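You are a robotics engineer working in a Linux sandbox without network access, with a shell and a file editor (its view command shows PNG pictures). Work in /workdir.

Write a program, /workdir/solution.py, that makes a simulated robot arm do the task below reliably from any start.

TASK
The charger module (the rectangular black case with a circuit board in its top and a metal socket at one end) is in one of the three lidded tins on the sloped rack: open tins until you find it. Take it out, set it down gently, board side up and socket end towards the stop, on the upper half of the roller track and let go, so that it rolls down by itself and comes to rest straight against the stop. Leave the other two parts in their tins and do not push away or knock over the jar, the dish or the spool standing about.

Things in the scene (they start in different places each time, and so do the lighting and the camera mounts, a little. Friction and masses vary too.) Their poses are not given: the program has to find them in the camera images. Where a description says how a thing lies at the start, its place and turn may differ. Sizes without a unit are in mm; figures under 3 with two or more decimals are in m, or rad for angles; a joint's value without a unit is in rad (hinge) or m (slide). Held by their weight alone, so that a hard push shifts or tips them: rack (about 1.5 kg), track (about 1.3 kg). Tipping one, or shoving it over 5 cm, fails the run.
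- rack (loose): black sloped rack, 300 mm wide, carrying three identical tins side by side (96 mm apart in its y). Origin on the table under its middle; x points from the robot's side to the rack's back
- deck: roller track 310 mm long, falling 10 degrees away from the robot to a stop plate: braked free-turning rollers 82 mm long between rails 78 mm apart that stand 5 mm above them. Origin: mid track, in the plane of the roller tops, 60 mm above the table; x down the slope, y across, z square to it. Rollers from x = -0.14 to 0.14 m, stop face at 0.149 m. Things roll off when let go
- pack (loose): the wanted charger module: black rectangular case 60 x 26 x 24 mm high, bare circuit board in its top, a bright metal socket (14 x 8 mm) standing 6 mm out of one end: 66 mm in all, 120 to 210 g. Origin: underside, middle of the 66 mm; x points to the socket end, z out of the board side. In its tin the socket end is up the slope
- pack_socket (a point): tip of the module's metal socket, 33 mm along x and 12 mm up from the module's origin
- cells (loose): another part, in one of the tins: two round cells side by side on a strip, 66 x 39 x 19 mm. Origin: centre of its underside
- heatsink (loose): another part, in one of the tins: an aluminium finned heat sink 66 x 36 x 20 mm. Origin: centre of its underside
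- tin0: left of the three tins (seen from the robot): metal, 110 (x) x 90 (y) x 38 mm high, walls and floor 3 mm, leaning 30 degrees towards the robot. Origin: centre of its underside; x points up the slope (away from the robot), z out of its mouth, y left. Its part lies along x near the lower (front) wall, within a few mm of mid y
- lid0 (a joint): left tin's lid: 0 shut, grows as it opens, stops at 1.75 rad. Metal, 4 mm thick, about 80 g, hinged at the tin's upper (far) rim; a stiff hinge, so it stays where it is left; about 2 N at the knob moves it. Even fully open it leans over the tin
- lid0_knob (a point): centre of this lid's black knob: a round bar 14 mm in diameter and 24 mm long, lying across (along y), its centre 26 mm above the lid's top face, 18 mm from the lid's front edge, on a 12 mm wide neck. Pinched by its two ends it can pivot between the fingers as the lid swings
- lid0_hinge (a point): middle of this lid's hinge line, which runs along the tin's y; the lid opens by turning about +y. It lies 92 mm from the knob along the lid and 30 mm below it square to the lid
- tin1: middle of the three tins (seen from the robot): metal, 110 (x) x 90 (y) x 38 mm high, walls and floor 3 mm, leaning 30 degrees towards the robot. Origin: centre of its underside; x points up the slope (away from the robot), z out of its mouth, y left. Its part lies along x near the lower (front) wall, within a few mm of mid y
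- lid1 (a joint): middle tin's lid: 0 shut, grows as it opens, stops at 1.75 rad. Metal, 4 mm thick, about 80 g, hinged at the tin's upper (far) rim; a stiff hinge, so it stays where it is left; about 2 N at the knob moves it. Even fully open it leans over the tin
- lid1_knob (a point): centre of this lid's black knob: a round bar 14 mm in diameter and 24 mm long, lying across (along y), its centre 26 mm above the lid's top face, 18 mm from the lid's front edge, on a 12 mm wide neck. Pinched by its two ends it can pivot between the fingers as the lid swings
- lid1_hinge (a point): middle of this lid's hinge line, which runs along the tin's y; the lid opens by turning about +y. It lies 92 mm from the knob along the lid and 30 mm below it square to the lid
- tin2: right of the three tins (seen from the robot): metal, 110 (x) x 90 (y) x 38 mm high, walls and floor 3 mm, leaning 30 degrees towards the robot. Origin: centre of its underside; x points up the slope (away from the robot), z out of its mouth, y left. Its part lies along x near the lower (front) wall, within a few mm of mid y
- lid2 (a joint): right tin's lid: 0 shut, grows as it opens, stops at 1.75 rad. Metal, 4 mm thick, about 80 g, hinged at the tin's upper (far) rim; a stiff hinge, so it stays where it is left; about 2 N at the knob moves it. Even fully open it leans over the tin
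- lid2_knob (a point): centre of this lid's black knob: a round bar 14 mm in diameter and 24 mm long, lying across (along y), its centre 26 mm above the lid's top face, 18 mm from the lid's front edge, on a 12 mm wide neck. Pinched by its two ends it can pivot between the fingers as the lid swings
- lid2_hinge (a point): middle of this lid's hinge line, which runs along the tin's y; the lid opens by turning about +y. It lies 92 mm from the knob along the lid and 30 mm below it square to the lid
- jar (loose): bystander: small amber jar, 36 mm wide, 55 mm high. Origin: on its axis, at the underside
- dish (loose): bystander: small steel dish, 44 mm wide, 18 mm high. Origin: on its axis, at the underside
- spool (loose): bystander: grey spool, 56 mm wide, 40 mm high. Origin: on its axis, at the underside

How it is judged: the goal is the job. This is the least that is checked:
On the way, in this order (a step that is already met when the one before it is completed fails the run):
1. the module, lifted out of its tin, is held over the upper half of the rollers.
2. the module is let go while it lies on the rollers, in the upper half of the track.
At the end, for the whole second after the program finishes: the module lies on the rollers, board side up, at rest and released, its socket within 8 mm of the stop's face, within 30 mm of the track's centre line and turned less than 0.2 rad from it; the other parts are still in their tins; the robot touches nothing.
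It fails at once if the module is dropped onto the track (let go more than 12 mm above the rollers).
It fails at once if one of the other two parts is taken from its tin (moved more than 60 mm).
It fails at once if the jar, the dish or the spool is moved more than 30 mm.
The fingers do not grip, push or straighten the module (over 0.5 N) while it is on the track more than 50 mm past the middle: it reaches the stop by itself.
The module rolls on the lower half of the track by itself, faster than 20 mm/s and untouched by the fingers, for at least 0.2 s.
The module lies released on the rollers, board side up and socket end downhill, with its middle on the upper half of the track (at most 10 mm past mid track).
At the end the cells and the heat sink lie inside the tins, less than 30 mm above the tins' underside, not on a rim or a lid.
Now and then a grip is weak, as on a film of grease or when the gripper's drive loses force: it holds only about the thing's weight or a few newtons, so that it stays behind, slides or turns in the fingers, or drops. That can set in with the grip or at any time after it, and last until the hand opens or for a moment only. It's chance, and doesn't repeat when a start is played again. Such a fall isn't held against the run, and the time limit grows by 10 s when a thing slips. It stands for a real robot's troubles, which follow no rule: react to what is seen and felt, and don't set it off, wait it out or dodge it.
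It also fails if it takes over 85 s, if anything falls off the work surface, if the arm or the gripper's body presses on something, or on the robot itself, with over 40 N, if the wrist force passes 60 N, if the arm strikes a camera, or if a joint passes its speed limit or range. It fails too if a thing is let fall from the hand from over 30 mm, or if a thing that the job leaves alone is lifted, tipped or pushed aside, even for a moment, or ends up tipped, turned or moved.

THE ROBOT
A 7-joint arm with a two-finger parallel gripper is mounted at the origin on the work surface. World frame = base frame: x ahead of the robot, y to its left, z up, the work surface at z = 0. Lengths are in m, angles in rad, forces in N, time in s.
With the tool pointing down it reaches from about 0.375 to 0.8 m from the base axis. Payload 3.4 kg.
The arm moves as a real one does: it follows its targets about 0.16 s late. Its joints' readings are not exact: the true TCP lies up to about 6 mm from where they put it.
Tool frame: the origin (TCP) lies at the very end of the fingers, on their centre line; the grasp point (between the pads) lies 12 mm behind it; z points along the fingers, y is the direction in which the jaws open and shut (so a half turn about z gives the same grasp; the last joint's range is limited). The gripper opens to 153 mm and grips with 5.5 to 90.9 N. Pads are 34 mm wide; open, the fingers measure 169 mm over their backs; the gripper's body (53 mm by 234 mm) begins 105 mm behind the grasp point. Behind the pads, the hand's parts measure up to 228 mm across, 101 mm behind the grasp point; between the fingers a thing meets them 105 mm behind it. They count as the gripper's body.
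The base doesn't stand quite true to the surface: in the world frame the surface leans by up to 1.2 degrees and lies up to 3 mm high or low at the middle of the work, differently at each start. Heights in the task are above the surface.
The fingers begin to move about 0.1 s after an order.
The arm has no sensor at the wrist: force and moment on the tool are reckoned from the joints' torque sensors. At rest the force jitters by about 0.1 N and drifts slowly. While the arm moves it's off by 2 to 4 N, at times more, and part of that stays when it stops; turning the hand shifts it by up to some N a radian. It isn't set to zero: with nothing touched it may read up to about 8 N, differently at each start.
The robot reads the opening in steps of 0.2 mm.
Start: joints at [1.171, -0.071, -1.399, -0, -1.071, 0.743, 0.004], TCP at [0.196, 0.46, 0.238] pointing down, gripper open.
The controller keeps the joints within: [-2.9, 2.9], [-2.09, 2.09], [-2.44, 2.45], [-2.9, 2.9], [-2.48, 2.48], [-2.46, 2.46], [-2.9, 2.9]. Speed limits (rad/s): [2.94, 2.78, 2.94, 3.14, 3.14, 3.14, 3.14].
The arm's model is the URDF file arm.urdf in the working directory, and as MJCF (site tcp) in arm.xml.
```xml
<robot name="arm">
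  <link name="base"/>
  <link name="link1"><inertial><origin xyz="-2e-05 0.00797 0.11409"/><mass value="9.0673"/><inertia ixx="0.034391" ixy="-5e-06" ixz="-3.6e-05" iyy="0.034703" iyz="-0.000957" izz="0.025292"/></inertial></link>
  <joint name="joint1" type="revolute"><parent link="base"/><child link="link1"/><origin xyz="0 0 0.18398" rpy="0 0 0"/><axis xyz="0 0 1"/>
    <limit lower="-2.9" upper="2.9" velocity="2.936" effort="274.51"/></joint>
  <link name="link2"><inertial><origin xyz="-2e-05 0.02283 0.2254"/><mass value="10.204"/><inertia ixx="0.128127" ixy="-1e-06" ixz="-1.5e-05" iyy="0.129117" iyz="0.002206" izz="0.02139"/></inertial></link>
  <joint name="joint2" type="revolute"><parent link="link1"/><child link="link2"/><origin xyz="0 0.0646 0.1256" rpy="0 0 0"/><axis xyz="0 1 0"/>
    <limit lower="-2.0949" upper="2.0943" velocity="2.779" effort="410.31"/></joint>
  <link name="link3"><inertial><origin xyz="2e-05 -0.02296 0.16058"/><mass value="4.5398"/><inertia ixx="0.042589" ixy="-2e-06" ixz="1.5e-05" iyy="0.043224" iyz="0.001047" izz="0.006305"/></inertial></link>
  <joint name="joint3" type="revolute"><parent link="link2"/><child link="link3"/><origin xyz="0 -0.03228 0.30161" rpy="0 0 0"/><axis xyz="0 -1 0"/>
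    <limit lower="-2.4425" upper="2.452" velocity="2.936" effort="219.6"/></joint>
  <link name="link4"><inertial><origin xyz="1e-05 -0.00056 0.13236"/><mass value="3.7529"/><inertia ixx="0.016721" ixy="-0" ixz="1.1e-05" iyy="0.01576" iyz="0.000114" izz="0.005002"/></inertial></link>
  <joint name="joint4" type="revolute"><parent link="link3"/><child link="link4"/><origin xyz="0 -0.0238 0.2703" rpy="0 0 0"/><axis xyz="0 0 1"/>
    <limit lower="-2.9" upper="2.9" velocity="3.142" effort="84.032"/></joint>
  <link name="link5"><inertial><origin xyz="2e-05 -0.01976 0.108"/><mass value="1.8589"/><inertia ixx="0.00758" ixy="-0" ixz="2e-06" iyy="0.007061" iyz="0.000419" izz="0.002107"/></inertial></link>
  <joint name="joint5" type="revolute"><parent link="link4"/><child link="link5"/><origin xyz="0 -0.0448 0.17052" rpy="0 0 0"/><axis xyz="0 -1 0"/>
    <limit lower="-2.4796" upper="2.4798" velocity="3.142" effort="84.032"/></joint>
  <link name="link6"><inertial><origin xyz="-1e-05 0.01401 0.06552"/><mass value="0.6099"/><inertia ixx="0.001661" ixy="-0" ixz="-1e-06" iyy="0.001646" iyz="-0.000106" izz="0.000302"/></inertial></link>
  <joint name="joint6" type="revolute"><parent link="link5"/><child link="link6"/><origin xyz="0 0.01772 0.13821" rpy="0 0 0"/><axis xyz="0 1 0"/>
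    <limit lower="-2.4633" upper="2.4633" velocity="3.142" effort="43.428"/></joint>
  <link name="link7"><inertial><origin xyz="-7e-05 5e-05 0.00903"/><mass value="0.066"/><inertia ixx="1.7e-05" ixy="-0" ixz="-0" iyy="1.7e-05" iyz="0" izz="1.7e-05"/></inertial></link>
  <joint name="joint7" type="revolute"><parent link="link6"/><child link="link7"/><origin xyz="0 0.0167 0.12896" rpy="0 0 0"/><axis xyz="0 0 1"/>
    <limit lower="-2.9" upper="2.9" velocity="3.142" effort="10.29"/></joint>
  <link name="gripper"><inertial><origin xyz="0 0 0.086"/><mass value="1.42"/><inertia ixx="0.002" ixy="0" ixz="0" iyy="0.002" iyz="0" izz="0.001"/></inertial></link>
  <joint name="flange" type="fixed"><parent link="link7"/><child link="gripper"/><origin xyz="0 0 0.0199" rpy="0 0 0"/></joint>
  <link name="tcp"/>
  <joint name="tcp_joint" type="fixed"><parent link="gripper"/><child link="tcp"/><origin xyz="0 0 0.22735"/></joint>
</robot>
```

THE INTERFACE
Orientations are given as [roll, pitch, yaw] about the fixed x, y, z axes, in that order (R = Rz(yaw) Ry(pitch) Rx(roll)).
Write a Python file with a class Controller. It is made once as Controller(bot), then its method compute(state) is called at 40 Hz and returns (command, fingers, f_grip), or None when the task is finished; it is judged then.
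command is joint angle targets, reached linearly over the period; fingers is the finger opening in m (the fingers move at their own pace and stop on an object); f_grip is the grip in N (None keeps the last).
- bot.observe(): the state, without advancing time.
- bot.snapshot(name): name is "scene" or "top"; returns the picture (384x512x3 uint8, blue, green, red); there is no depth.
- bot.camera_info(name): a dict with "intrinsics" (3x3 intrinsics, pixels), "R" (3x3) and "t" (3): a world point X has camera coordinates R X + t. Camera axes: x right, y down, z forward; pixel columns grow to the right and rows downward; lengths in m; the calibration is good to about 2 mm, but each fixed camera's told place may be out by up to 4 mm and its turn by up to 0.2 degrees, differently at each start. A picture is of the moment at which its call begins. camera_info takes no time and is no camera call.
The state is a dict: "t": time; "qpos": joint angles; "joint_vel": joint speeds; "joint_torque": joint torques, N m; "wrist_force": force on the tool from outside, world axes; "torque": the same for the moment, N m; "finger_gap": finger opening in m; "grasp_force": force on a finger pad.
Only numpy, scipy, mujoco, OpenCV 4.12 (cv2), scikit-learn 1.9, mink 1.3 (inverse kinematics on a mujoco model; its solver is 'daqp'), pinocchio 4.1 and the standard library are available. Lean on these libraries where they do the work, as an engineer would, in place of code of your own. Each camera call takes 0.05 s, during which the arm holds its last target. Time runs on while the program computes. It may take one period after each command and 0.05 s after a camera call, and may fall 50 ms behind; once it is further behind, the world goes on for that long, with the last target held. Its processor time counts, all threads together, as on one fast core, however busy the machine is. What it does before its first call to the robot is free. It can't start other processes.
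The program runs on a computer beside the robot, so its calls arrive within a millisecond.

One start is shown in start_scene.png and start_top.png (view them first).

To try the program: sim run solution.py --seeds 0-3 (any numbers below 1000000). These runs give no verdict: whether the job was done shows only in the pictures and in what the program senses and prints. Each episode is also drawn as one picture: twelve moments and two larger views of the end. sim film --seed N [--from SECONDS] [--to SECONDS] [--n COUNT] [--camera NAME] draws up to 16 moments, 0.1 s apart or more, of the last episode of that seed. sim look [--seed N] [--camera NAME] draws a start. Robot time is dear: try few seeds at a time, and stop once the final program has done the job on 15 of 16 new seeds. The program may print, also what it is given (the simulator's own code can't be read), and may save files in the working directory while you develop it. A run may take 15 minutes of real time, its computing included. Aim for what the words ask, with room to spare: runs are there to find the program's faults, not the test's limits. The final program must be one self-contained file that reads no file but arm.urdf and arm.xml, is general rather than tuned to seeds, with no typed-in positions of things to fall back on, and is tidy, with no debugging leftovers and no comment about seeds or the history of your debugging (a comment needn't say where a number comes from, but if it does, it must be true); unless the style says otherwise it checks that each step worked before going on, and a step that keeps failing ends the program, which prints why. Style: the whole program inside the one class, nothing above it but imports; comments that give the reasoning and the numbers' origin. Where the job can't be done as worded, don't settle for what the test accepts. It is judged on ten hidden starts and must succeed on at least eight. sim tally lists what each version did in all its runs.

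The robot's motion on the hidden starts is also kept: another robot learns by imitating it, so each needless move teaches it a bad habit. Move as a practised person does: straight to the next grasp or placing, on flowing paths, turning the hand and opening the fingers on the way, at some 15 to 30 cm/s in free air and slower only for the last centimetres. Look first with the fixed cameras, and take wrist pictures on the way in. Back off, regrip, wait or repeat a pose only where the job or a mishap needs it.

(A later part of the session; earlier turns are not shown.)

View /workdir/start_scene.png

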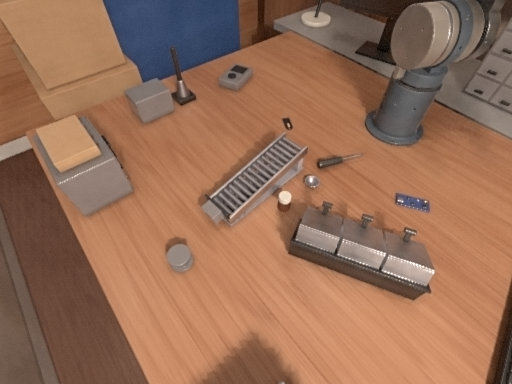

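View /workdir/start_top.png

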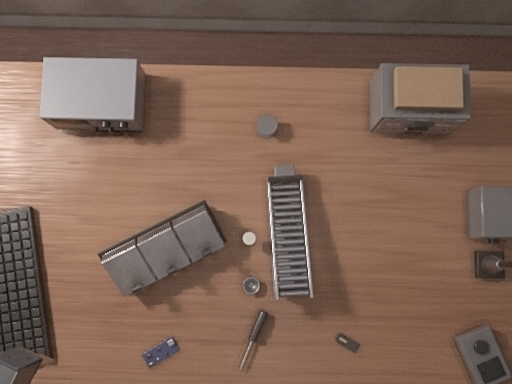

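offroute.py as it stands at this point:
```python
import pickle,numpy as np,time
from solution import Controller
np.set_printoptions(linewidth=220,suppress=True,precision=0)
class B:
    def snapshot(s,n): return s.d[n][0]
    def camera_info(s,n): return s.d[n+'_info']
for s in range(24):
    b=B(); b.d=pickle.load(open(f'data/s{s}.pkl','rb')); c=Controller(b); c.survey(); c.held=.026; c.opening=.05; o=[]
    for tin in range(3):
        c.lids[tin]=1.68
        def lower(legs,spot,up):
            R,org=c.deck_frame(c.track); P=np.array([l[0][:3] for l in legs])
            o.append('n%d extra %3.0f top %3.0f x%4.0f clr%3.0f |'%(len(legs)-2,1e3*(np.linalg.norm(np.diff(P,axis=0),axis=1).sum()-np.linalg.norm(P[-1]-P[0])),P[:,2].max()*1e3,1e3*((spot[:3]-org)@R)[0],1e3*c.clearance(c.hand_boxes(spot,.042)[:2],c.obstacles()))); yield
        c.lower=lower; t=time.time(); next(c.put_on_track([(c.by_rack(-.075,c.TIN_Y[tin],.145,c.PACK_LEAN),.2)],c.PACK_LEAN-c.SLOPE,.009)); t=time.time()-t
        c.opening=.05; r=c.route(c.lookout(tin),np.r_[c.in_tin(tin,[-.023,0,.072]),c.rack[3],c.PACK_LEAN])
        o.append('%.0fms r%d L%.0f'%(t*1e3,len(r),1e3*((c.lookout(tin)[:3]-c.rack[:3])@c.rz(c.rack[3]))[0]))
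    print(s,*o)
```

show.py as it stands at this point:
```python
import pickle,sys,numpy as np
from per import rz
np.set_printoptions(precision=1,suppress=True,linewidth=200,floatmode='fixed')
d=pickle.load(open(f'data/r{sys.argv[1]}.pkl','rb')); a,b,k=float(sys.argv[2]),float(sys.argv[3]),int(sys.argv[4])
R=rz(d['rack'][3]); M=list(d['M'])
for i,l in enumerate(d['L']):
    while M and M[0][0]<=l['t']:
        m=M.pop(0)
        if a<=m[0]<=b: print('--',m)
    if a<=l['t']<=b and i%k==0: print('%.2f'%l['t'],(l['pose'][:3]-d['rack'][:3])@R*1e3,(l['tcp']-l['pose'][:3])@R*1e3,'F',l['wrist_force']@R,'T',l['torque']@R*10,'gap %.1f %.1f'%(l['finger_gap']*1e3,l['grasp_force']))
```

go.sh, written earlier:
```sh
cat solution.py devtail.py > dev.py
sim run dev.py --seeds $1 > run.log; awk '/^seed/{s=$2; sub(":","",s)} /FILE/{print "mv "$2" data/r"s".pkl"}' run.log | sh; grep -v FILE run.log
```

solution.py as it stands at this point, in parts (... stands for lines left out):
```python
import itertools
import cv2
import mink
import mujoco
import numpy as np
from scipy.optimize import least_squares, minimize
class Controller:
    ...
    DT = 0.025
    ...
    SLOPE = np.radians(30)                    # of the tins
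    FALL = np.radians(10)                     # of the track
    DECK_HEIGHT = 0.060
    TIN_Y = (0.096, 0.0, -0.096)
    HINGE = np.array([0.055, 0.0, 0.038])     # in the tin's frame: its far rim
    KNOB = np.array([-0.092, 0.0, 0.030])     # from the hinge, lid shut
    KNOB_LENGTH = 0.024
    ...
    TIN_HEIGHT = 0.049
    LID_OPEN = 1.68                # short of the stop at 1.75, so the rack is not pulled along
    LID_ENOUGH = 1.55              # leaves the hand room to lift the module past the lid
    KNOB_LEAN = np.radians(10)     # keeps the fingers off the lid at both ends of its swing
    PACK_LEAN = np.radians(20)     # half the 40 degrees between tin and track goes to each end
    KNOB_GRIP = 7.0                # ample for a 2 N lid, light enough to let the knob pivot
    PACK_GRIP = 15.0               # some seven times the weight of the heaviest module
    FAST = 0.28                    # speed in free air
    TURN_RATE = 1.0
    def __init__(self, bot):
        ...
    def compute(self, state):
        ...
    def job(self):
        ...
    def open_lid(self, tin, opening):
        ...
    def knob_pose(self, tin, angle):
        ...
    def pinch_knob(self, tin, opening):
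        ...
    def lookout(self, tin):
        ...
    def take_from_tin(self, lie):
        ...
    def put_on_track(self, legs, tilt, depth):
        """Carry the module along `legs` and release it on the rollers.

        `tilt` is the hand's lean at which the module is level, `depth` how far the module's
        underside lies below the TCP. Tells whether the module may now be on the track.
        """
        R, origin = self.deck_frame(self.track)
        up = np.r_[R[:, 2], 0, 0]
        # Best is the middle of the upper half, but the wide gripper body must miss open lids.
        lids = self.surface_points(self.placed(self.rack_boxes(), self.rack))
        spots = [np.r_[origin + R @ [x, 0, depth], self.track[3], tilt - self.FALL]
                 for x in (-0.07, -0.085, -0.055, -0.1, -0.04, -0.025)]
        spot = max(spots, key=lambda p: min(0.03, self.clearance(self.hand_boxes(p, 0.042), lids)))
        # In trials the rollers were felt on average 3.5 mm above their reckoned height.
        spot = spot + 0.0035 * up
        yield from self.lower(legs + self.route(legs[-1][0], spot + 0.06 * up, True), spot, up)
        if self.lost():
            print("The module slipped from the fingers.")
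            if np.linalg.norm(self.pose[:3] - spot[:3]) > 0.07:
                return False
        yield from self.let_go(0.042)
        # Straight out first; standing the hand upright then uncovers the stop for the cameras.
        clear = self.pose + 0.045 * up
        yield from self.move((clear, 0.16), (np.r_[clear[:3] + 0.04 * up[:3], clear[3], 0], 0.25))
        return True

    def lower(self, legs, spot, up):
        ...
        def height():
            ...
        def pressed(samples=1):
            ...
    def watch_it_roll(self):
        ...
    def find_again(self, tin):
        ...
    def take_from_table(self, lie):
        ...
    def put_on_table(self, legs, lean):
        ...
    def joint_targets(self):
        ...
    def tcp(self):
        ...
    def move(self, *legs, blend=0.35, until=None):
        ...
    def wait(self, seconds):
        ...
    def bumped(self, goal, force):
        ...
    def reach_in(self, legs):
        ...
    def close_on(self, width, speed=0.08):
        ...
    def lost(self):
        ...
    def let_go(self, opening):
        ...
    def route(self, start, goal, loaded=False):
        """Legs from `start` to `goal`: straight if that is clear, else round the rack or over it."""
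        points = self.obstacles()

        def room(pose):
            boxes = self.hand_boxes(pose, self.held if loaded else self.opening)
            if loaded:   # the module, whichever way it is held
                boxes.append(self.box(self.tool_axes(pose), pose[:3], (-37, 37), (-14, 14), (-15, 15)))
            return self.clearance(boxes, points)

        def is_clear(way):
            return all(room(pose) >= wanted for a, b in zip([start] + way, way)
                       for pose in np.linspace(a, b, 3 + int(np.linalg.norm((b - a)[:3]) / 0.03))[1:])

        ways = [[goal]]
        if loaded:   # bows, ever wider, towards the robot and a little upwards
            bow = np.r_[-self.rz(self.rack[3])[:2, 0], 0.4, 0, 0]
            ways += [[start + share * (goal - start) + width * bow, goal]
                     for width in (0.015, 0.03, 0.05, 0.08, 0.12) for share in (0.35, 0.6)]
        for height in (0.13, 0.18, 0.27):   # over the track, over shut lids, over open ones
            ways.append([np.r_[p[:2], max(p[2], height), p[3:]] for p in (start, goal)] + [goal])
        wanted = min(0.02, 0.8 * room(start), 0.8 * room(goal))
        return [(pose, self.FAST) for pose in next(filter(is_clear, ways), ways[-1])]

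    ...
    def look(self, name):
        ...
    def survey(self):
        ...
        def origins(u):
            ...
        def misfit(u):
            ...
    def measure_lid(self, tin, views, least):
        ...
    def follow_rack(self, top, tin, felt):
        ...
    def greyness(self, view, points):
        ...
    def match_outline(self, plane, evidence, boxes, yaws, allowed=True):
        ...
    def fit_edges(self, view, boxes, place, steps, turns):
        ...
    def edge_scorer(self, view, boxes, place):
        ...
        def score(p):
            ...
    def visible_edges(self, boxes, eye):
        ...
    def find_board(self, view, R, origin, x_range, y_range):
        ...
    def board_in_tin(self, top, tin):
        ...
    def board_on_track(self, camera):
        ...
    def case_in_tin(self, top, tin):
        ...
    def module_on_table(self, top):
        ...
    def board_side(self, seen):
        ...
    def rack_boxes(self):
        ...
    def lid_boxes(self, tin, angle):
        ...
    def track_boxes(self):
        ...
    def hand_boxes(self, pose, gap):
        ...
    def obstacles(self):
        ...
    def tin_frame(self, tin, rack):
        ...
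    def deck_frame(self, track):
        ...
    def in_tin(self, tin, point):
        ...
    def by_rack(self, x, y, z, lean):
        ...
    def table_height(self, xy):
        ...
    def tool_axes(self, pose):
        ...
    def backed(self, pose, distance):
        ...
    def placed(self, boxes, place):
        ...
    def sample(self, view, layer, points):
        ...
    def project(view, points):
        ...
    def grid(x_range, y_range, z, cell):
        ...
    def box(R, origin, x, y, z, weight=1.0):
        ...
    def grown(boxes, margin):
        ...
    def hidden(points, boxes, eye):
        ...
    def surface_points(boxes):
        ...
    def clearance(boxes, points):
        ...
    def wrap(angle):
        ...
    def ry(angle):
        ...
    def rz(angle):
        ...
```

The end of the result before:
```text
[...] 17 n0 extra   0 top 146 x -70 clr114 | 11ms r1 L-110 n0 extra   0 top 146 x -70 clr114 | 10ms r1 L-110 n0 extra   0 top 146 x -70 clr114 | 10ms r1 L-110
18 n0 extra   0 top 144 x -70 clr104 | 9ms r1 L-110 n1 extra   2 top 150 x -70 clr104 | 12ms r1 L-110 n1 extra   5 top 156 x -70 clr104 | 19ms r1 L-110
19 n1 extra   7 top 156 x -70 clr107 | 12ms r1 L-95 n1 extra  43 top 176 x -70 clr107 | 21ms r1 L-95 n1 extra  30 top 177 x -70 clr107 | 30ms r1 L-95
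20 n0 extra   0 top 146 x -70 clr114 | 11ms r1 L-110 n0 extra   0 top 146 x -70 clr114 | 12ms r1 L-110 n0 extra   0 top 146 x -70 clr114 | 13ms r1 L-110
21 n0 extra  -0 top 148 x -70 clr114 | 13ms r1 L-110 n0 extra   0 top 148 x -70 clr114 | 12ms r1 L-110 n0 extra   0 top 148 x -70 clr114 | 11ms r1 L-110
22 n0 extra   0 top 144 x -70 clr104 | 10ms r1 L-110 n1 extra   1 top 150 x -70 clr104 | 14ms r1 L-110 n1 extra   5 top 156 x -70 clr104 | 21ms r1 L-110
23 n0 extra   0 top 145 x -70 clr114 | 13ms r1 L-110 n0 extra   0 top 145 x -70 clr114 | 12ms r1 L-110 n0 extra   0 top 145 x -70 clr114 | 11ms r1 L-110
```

```bash
cd /workdir; python - <<'E'
s=open('solution.py').read()
s=s.replace('''        if loaded:   # bows, ever wider, towards the robot and a little upwards
''','''        if loaded:   # bows towards the robot and a little upwards, or along the rack to its end
''').replace('''(0.015, 0.03, 0.05, 0.08, 0.12) for share in (0.35, 0.6)]
''','''(0.015, 0.03, 0.05, 0.08) for share in (0.35, 0.6)]
            ways += [[self.by_rack(x, y, 0.15, (start[4] + goal[4]) / 2), goal]
                     for x in (-0.08, -0.1) for y in (-0.2, -0.16, 0.16, 0.2)]
''').replace('''        wanted = min(0.02, 0.8''','''        ways.sort(key=lambda way: np.linalg.norm(np.diff([start] + way, axis=0)[:, :3], axis=1).sum())
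        wanted = min(0.02, 0.8''').replace('''        for height in (0.13, 0.18, 0.27):   # over the track, over shut lids, over open ones
            ways.append([np.r_[p[:2], max(p[2], height), p[3:]] for p in (start, goal)] + [goal])
''','''        for height in (0.13, 0.18, 0.27):   # over the track, over shut lids, over open ones
            highest = [np.r_[p[:2], max(p[2], height), p[3:]] for p in (start, goal)] + [goal]
            ways.append(highest)
''').replace("ways), ways[-1])]","ways), highest)]").replace("min(0.03, self.clearance(self.hand_boxes(p, 0.042)","min(0.025, self.clearance(self.hand_boxes(p, 0.042)")
s=s.replace('"""Legs from `start` to `goal`: straight if that is clear, else round the rack or over it."""','"""Legs from `start` to `goal`: the shortest clear way, straight, round the rack or over it."""')
open('solution.py','w').write(s)
E
python offroute.py | head -4;  sh go.sh 3,7,1 "{3:[('put_on_track',0,.6,.15,.004)],7:[('put_on_track',0,1.8,.15,.004)],1:[('pinch_knob',0,5.2,.4,.006),('put_on_track',0,0,.6,.004)]}"
```

```text
0 n1 extra   5 top 158 x -70 clr 70 | 22ms r1 L-95 n1 extra   2 top 152 x -70 clr 70 | 13ms r1 L-95 n1 extra  26 top 152 x -40 clr 28 | 19ms r1 L-95
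1 n1 extra  20 top 149 x -70 clr114 | 18ms r1 L-95 n1 extra  38 top 149 x -70 clr114 | 23ms r1 L-95 n1 extra  51 top 149 x -70 clr114 | 27ms r1 L-95
2 n1 extra   3 top 155 x -70 clr114 | 23ms r1 L-95 n1 extra   9 top 163 x -70 clr114 | 18ms r1 L-95 n1 extra  12 top 165 x -70 clr114 | 18ms r1 L-95
3 n1 extra  19 top 159 x -25 clr 18 | 14ms r1 L-110 n1 extra  43 top 148 x -25 clr 18 | 24ms r1 L-110 n1 extra  51 top 148 x -25 clr 18 | 31ms r1 L-110
seed 3: ran (54.3 s, 1.0 s of it while the program computed)
  peaks (forces smoothed over 0.04 s; joint_speed as a share of its limit): {'wrist_N': 17.19, 'joint_speed': 0.48}
  printed:
    7.44 measure_lid 1.64
    7.44 board_in_tin tin=0.0 x=-0.023 y=-0.0003 yaw=0.0 ready=1.0
    9.27 close_on (True, 0.0259)
    9.27 route [[0.52, 0.05, 0.15], [0.65, 0.12, 0.14]]
    9.89 FAULT
    10.32 lower height 47.6 grip 15
    The module slipped from the fingers.
    13.77 module_on_table place=[ 0.467 -0.017 -0.001 -0.056] ready=0.0 side=[-0.056 -0.998 -0.   ]
    17.60 close_on (True, 0.0259)
    20.05 lower height -2.3 grip 15
    23.60 module_on_table place=[ 0.442 -0.09  -0.002  2.848] ready=0.0 side=[-0.289 -0.957  0.   ]
    27.63 close_on (True, 0.0662)
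    27.63 route [[0.44, -0.09, 0.13], [0.42, 0.15, 0.13], [0.42, 0.15, 0.08]]
    31.38 lower height -1.1 grip 15
    34.15 module_on_table place=[ 0.428  0.155 -0.     2.871] ready=0.0 side=[-0.268 -0.964  0.   ]
    37.42 close_on (True, 0.0657)
    40.75 lower height -2.3 grip 15
    43.52 module_on_table place=[ 0.428  0.156 -0.     2.88 ] ready=1.0 side=None
    47.00 close_on (True, 0.0259)
    47.00 route [[0.48, 0.14, 0.14], [0.65, 0.12, 0.13]]
    51.70 lower height 3.7 grip 15
    52.65 find_board x=0.1136 y=0.0021 yaw=-0.0121 area=0.0014 rear=0.084 length=0.0581
    52.90 find_board x=0.1137 y=0.002 yaw=0.0005 area=0.0014 rear=0.084 length=0.058
    The module rests against the stop after 52.9 s.
seed 7: ran (22.66 s, 0.41 s of it while the program computed)
  peaks (forces smoothed over 0.04 s; joint_speed as a share of its limit): {'wrist_N': 11.28, 'joint_speed': 0.45}
  printed:
    7.67 measure_lid 1.72
    7.67 board_in_tin tin=0.0 x=-0.023 y=-0.0015 yaw=0.0 ready=1.0
    9.53 close_on (True, 0.0259)
    11.35 FAULT
    11.80 lower height 60.7 grip 15
    The module slipped from the fingers.
    13.70 module_on_table place=[0.478 0.216 0.001 6.282] ready=1.0 side=None
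    13.70 route [[0.2, 0.46, 0.24], [0.48, 0.22, 0.13], [0.48, 0.22, 0.07]]
    17.08 close_on (True, 0.0259)
    17.08 route [[0.48, 0.22, 0.13], [0.49, 0.31, 0.14], [0.49, 0.31, 0.14]]
    19.61 lower height 0.1 grip 15
    21.06 find_board x=0.113 y=0.0031 yaw=-0.0192 area=0.0014 rear=0.084 length=0.0583
    21.31 find_board x=0.1131 y=0.0031 yaw=-0.0189 area=0.0014 rear=0.084 length=0.0583
    The module rests against the stop after 21.3 s.
seed 1: ran (24.76 s, 0.31 s of it while the program computed)
  peaks (forces smoothed over 0.04 s; joint_speed as a share of its limit): {'wrist_N': 9.45, 'joint_speed': 0.45}
  printed:
    5.22 FAULT
    7.00 measure_lid 0.16
    Lid 0 stopped at 0.16 rad: taking its knob again.
    12.13 measure_lid 1.68
    12.13 board_in_tin tin=0.0 x=-0.023 y=0.0027 yaw=0.0 ready=1.0
    13.93 close_on (True, 0.0259)
    13.93 route [[0.37, -0.09, 0.15], [0.52, 0.25, 0.14]]
    13.96 FAULT
    14.83 lower height 23.8 grip 15
    The module slipped from the fingers.
    15.63 board_in_tin tin=0.0 x=-0.023 y=0.0026 yaw=0.0 ready=1.0
    17.43 close_on (True, 0.0259)
    17.43 route [[0.37, -0.09, 0.15], [0.52, 0.25, 0.14]]
    21.53 lower height -2.7 grip 15
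    22.91 find_board x=0.1055 y=0.0065 yaw=0.0118 area=0.0014 rear=0.078 length=0.0561
    23.16 find_board x=0.118 y=0.0063 yaw=-0.0038 area=0.0014 rear=0.088 length=0.06
    23.41 find_board x=0.118 y=0.0063 yaw=-0.007 area=0.0015 rear=0.088 length=0.0601
    The module rests against the stop after 23.4 s.
seed 1 drawn, picture: /workdir/pics/film_52_1.png
seed 3 drawn, picture: /workdir/pics/film_52_3.png
seed 7 drawn, picture: /workdir/pics/film_52_7.png
3 run
```

View /workdir/pics/film_52_3.png

```bash
cd /workdir; python - <<'E'
import pickle,numpy as np
np.set_printoptions(precision=2,suppress=True)
d=pickle.load(open('data/r3.pkl','rb')); q=np.array([l['qpos'] for l in d['L']]); print(q.min(0),q.max(0))
E
python show.py 3 50.6 52.2 2; python show.py 1 4.9 7 3
```

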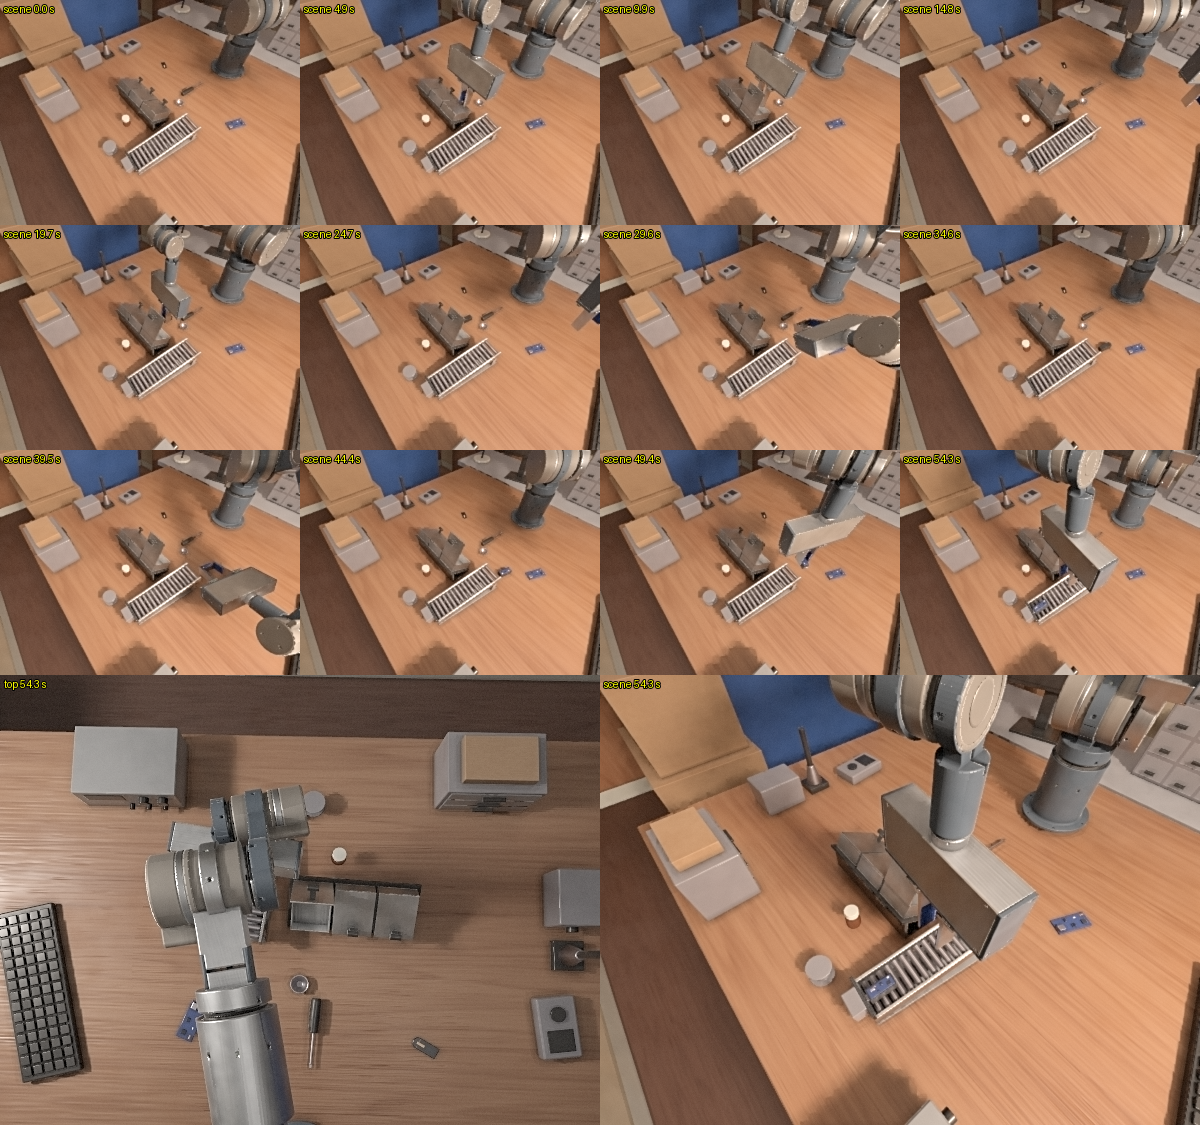

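```text
[-0.2  -0.63 -1.99 -0.53 -1.22  0.17 -2.53] [ 1.17  1.03 -0.9   0.05 -0.78  1.35  0.32]
50.60 [ 40.6 238.0 128.5] [-18.5   0.8   7.1] F [ 1.0 -0.2 -1.8] T [ 0.1 -3.6 -0.0] gap 25.9 15.0
50.65 [ 41.9 238.0 123.7] [-13.1   0.4  11.2] F [ 2.1 -0.8 -2.0] T [-0.4 -4.6  0.2] gap 25.9 15.0
50.70 [ 41.6 238.0 117.5] [-6.7 -0.1 15.9] F [ 0.9 -0.6 -1.7] T [-0.5 -4.0  0.2] gap 25.9 15.0
50.75 [ 40.5 238.1 110.8] [-0.9 -0.6 20.1] F [ 2.5 -1.3  0.1] T [-0.8 -4.3  0.4] gap 25.9 15.0
50.80 [ 39.3 238.2 104.3] [ 2.7 -1.1 22.8] F [ 2.0 -0.8 -1.2] T [-0.7 -4.9  0.2] gap 25.9 15.0
50.85 [ 38.3 238.3  98.5] [ 4.3 -1.4 23.5] F [ 0.7 -1.8 -1.0] T [-1.4 -3.7  0.9] gap 25.9 15.0
50.90 [ 37.5 238.4  93.9] [ 4.5 -1.2 22.0] F [ 1.4 -2.0 -0.8] T [-1.4 -4.0  0.8] gap 25.9 15.0
50.95 [ 36.9 238.5  90.4] [ 3.3 -1.1 18.8] F [ 2.1 -1.7 -1.7] T [-1.3 -4.3  0.7] gap 25.9 15.0
51.00 [ 36.4 238.5  87.6] [ 1.5 -1.1 15.0] F [ 0.7 -1.3 -2.1] T [-0.9 -3.3  0.6] gap 25.9 15.0
51.05 [ 36.0 238.6  85.1] [ 0.0 -1.2 11.7] F [ 1.8  0.3 -1.8] T [-0.1 -3.6 -0.4] gap 25.9 15.0
51.10 [ 35.6 238.6  82.9] [-0.8 -1.0  9.4] F [ 0.7 -2.0 -1.4] T [-1.2 -2.9  0.7] gap 25.9 15.0
51.15 [ 35.3 238.6  81.1] [-0.8 -0.8  7.9] F [ 0.3 -1.2 -1.0] T [-0.7 -2.6  0.4] gap 25.9 15.0
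51.20 [ 35.1 238.7  79.9] [-0.4 -0.5  6.8] F [ 1.4 -1.5 -2.3] T [-1.1 -4.0  0.5] gap 25.9 15.0
51.25 [ 34.9 238.7  79.0] [ 0.2 -0.3  5.9] F [ 1.5 -0.5 -2.4] T [-0.6 -4.3 -0.0] gap 25.9 15.0
51.30 [ 34.8 238.7  78.4] [ 0.6 -0.1  5.0] F [ 1.3 -0.8 -2.7] T [-0.9 -4.3  0.3] gap 25.9 15.0
51.35 [ 34.7 238.7  77.8] [0.7 0.0 4.2] F [ 1.6 -0.7 -2.6] T [-0.8 -4.4  0.1] gap 25.9 15.0
51.40 [ 34.6 238.7  77.3] [0.7 0.0 3.5] F [ 0.8 -0.0 -2.4] T [-0.4 -3.9 -0.1] gap 25.9 15.0
51.45 [ 34.5 238.7  76.7] [0.6 0.0 3.0] F [ 0.7 -0.1 -1.9] T [-0.3 -3.5 -0.0] gap 25.9 15.0
51.50 [ 34.4 238.7  76.2] [0.6 0.0 2.7] F [ 0.5 -0.5 -2.0] T [-0.7 -3.4  0.3] gap 25.9 15.0
51.55 [ 34.3 238.7  75.7] [ 0.6 -0.0  2.5] F [ 1.0 -0.3 -2.5] T [-0.7 -3.9  0.0] gap 25.9 15.0
51.60 [ 35.0 238.7  77.6] [0.0 0.0 0.0] F [ 2.0 -2.0  4.1] T [-4.6 -5.9  0.1] gap 25.9 15.0
51.65 [ 35.0 238.7  77.6] [ 0.4  0.1 -0.2] F [ 1.8 -2.4  4.5] T [-5.2 -6.2  0.5] gap 25.9 15.0
-- (51.7, 'let_go')
51.70 [ 35.0 238.7  77.6] [ 0.4  0.1 -0.2] F [ 0.9 -3.1  3.5] T [-5.4 -5.3  0.7] gap 25.9 15.0
51.75 [ 35.0 238.7  77.6] [ 0.5  0.1 -0.1] F [ 1.1 -1.8  0.5] T [-3.0 -4.7  0.4] gap 25.9 15.0
51.80 [ 35.0 238.7  77.6] [ 0.6  0.1 -0.1] F [ 1.4 -1.5 -0.0] T [-2.5 -5.1  0.3] gap 25.9 15.0
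51.85 [ 35.0 238.7  77.6] [ 0.4  0.1 -0.2] F [ 0.3 -0.7 -1.6] T [-0.8 -3.2  0.2] gap 30.6 0.0
51.90 [ 35.1 238.7  78.0] [ 0.1  0.1 -0.7] F [ 0.5 -1.2 -1.3] T [-1.2 -3.3  0.5] gap 37.8 0.0
51.95 [ 35.3 238.7  79.6] [-0.4  0.1 -2.4] F [ 0.7 -1.3 -1.3] T [-1.2 -3.3  0.6] gap 40.6 0.0
52.00 [ 35.9 238.6  83.0] [-1.1  0.2 -5.7] F [ 0.6 -0.7 -1.5] T [-0.8 -3.3  0.3] gap 41.6 0.0
52.05 [ 36.9 238.5  88.5] [ -2.2   0.2 -10.6] F [ 1.4 -0.3 -0.7] T [-0.5 -3.4 -0.1] gap 41.8 0.0
52.10 [ 38.1 238.4  95.5] [ -3.6   0.3 -16.3] F [ 1.5 -1.2 -1.0] T [-0.9 -3.5  0.3] gap 41.8 0.0
52.15 [ 39.5 238.3 103.3] [ -4.9   0.4 -21.4] F [ 1.3 -0.3 -1.7] T [-0.5 -3.6 -0.1] gap 42.1 0.0
52.20 [ 40.9 238.2 111.5] [ -5.9   0.6 -25.3] F [ 1.2 -1.2 -2.3] T [-1.1 -3.9  0.3] gap 42.1 0.0
4.90 [-63.1  94.7  79.6] [-0.3  0.4 -0.4] F [-4.2 -0.5 -1.9] T [1.1 6.2 1.3] gap 23.9 7.0
4.97 [-63.2  94.7  80.4] [-0.1  0.5 -1.3] F [-4.4 -0.8 -2.1] T [0.8 6.2 1.6] gap 23.9 7.0
5.05 [-63.8  94.7  84.3] [ 0.4  0.5 -5.0] F [-4.6 -0.5 -2.1] T [0.9 7.2 1.3] gap 23.9 7.0
5.12 [-64.5  94.7  92.0] [  0.9   0.5 -12.0] F [-2.7 -1.0 -2.2] T [-0.0  5.4  0.9] gap 23.9 7.0
5.20 [-64.7  94.7 102.1] [  0.6   0.6 -19.0] F [-3.2 -3.3 -3.5] T [-5.6  7.0  0.0] gap 23.9 7.0
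5.28 [-63.8  94.7 112.5] [ -0.9   0.6 -22.9] F [-3.5 -3.6 -4.6] T [-5.0  6.3  0.8] gap 23.9 7.0
5.35 [-61.8  94.7 122.8] [ -2.9   0.4 -23.6] F [-3.6 -2.4 -1.5] T [-0.8  3.2  3.0] gap 25.6 0.0
5.42 [-58.8  94.7 132.8] [ -4.5  -0.8 -22.5] F [-4.3 -2.0 -1.4] T [-1.2  3.3  2.2] gap 28.9 0.0
5.50 [-54.7  94.8 142.4] [ -6.4  -1.6 -21.1] F [-3.8 -2.1 -1.5] T [-1.3  2.8  2.2] gap 29.6 0.0
5.58 [-49.5  94.8 151.5] [ -8.8  -1.7 -20.0] F [-4.3 -2.2 -0.4] T [-1.0  3.9  2.5] gap 29.9 0.0
5.65 [-43.4  94.9 159.9] [-11.2  -1.4 -19.0] F [-4.0 -1.1 -2.7] T [-1.0  2.4  1.7] gap 29.9 0.0
5.72 [-36.4  95.0 167.7] [-13.5  -1.1 -17.9] F [-3.3 -1.7 -0.4] T [-0.8  3.3  1.9] gap 29.9 0.0
5.80 [-28.7  95.1 174.7] [-15.9  -0.7 -16.4] F [-3.8 -2.6 -1.9] T [-1.3  2.6  2.8] gap 20.9 0.0
-- (5.85, 'let_go')
5.88 [-40.3  94.6 163.6] [ 2.3 -0.0  2.6] F [-3.7 -0.7 -1.3] T [-0.5  2.9  1.3] gap 6.7 0.0
5.95 [-40.3  94.6 163.6] [ 7.7 -1.3  7.9] F [-1.6 -1.1  0.8] T [-1.0  0.4  1.3] gap 1.2 0.0
6.03 [-40.3  94.6 163.6] [ 5.6 -1.4  5.8] F [-2.3 -2.8 -0.4] T [-1.5  2.2  2.3] gap 10.5 0.0
6.10 [-40.4  94.6 164.1] [1.0 0.6 0.2] F [-3.6 -0.8 -2.7] T [-0.8  2.7  1.6] gap 25.4 0.0
6.17 [-41.1  94.6 167.9] [-1.1  1.8 -6.5] F [-4.8 -1.1 -2.1] T [-0.6  4.0  2.0] gap 39.3 0.0
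6.25 [-42.7  94.6 177.2] [  0.2   1.5 -15.3] F [-4.3 -0.5 -2.1] T [-0.4  3.5  1.6] gap 43.1 0.0
6.33 [-45.3  94.5 190.5] [  2.4   1.2 -24.7] F [-3.5 -0.5 -2.8] T [-0.5  2.7  1.2] gap 43.8 0.0
6.40 [-50.8  94.5 203.0] [  6.8   1.3 -28.8] F [-4.0 -0.6 -1.7] T [-0.3  3.7  1.6] gap 44.1 0.0
6.47 [-62.6  94.3 210.4] [ 16.9   0.7 -23.9] F [-0.5 -2.8 -3.0] T [-1.6  0.4  2.5] gap 44.1 0.0
6.55 [-79.7  94.1 211.8] [ 30.1  -0.6 -12.1] F [-0.1 -0.4 -0.6] T [-0.4  0.6  0.5] gap 44.1 0.0
6.62 [-93.8  94.0 206.4] [35.2 -1.9  3.0] F [-1.1 -2.2  1.5] T [-0.9  2.2  2.3] gap 44.1 0.0
6.70 [-99.0  94.0 193.4] [27.0 -2.7 20.1] F [-4.3 -1.7  1.1] T [-0.5  3.6  2.3] gap 44.1 0.0
6.78 [-98.0  94.2 178.0] [14.1 -3.7 33.1] F [-2.9 -1.2  1.4] T [-0.7  3.7  1.2] gap 44.1 0.0
6.85 [-96.3  94.3 168.2] [ 5.1 -3.6 33.5] F [-3.7 -1.2  0.2] T [-0.8  4.2  1.2] gap 44.1 0.0
6.92 [-95.8  94.3 165.2] [ 0.2 -1.8 22.3] F [-1.9 -2.1 -1.4] T [-1.3  4.5  1.6] gap 44.1 0.0
-- (7.0, 'measure_lid')
-- (7.0, 'pinch_knob')
-- (7.0, 'reach_in')
7.00 [-95.8  94.3 165.0] [-3.0  0.4  9.2] F [-3.2 -2.4 -2.3] T [-1.2  6.7  2.5] gap 44.1 0.0
```

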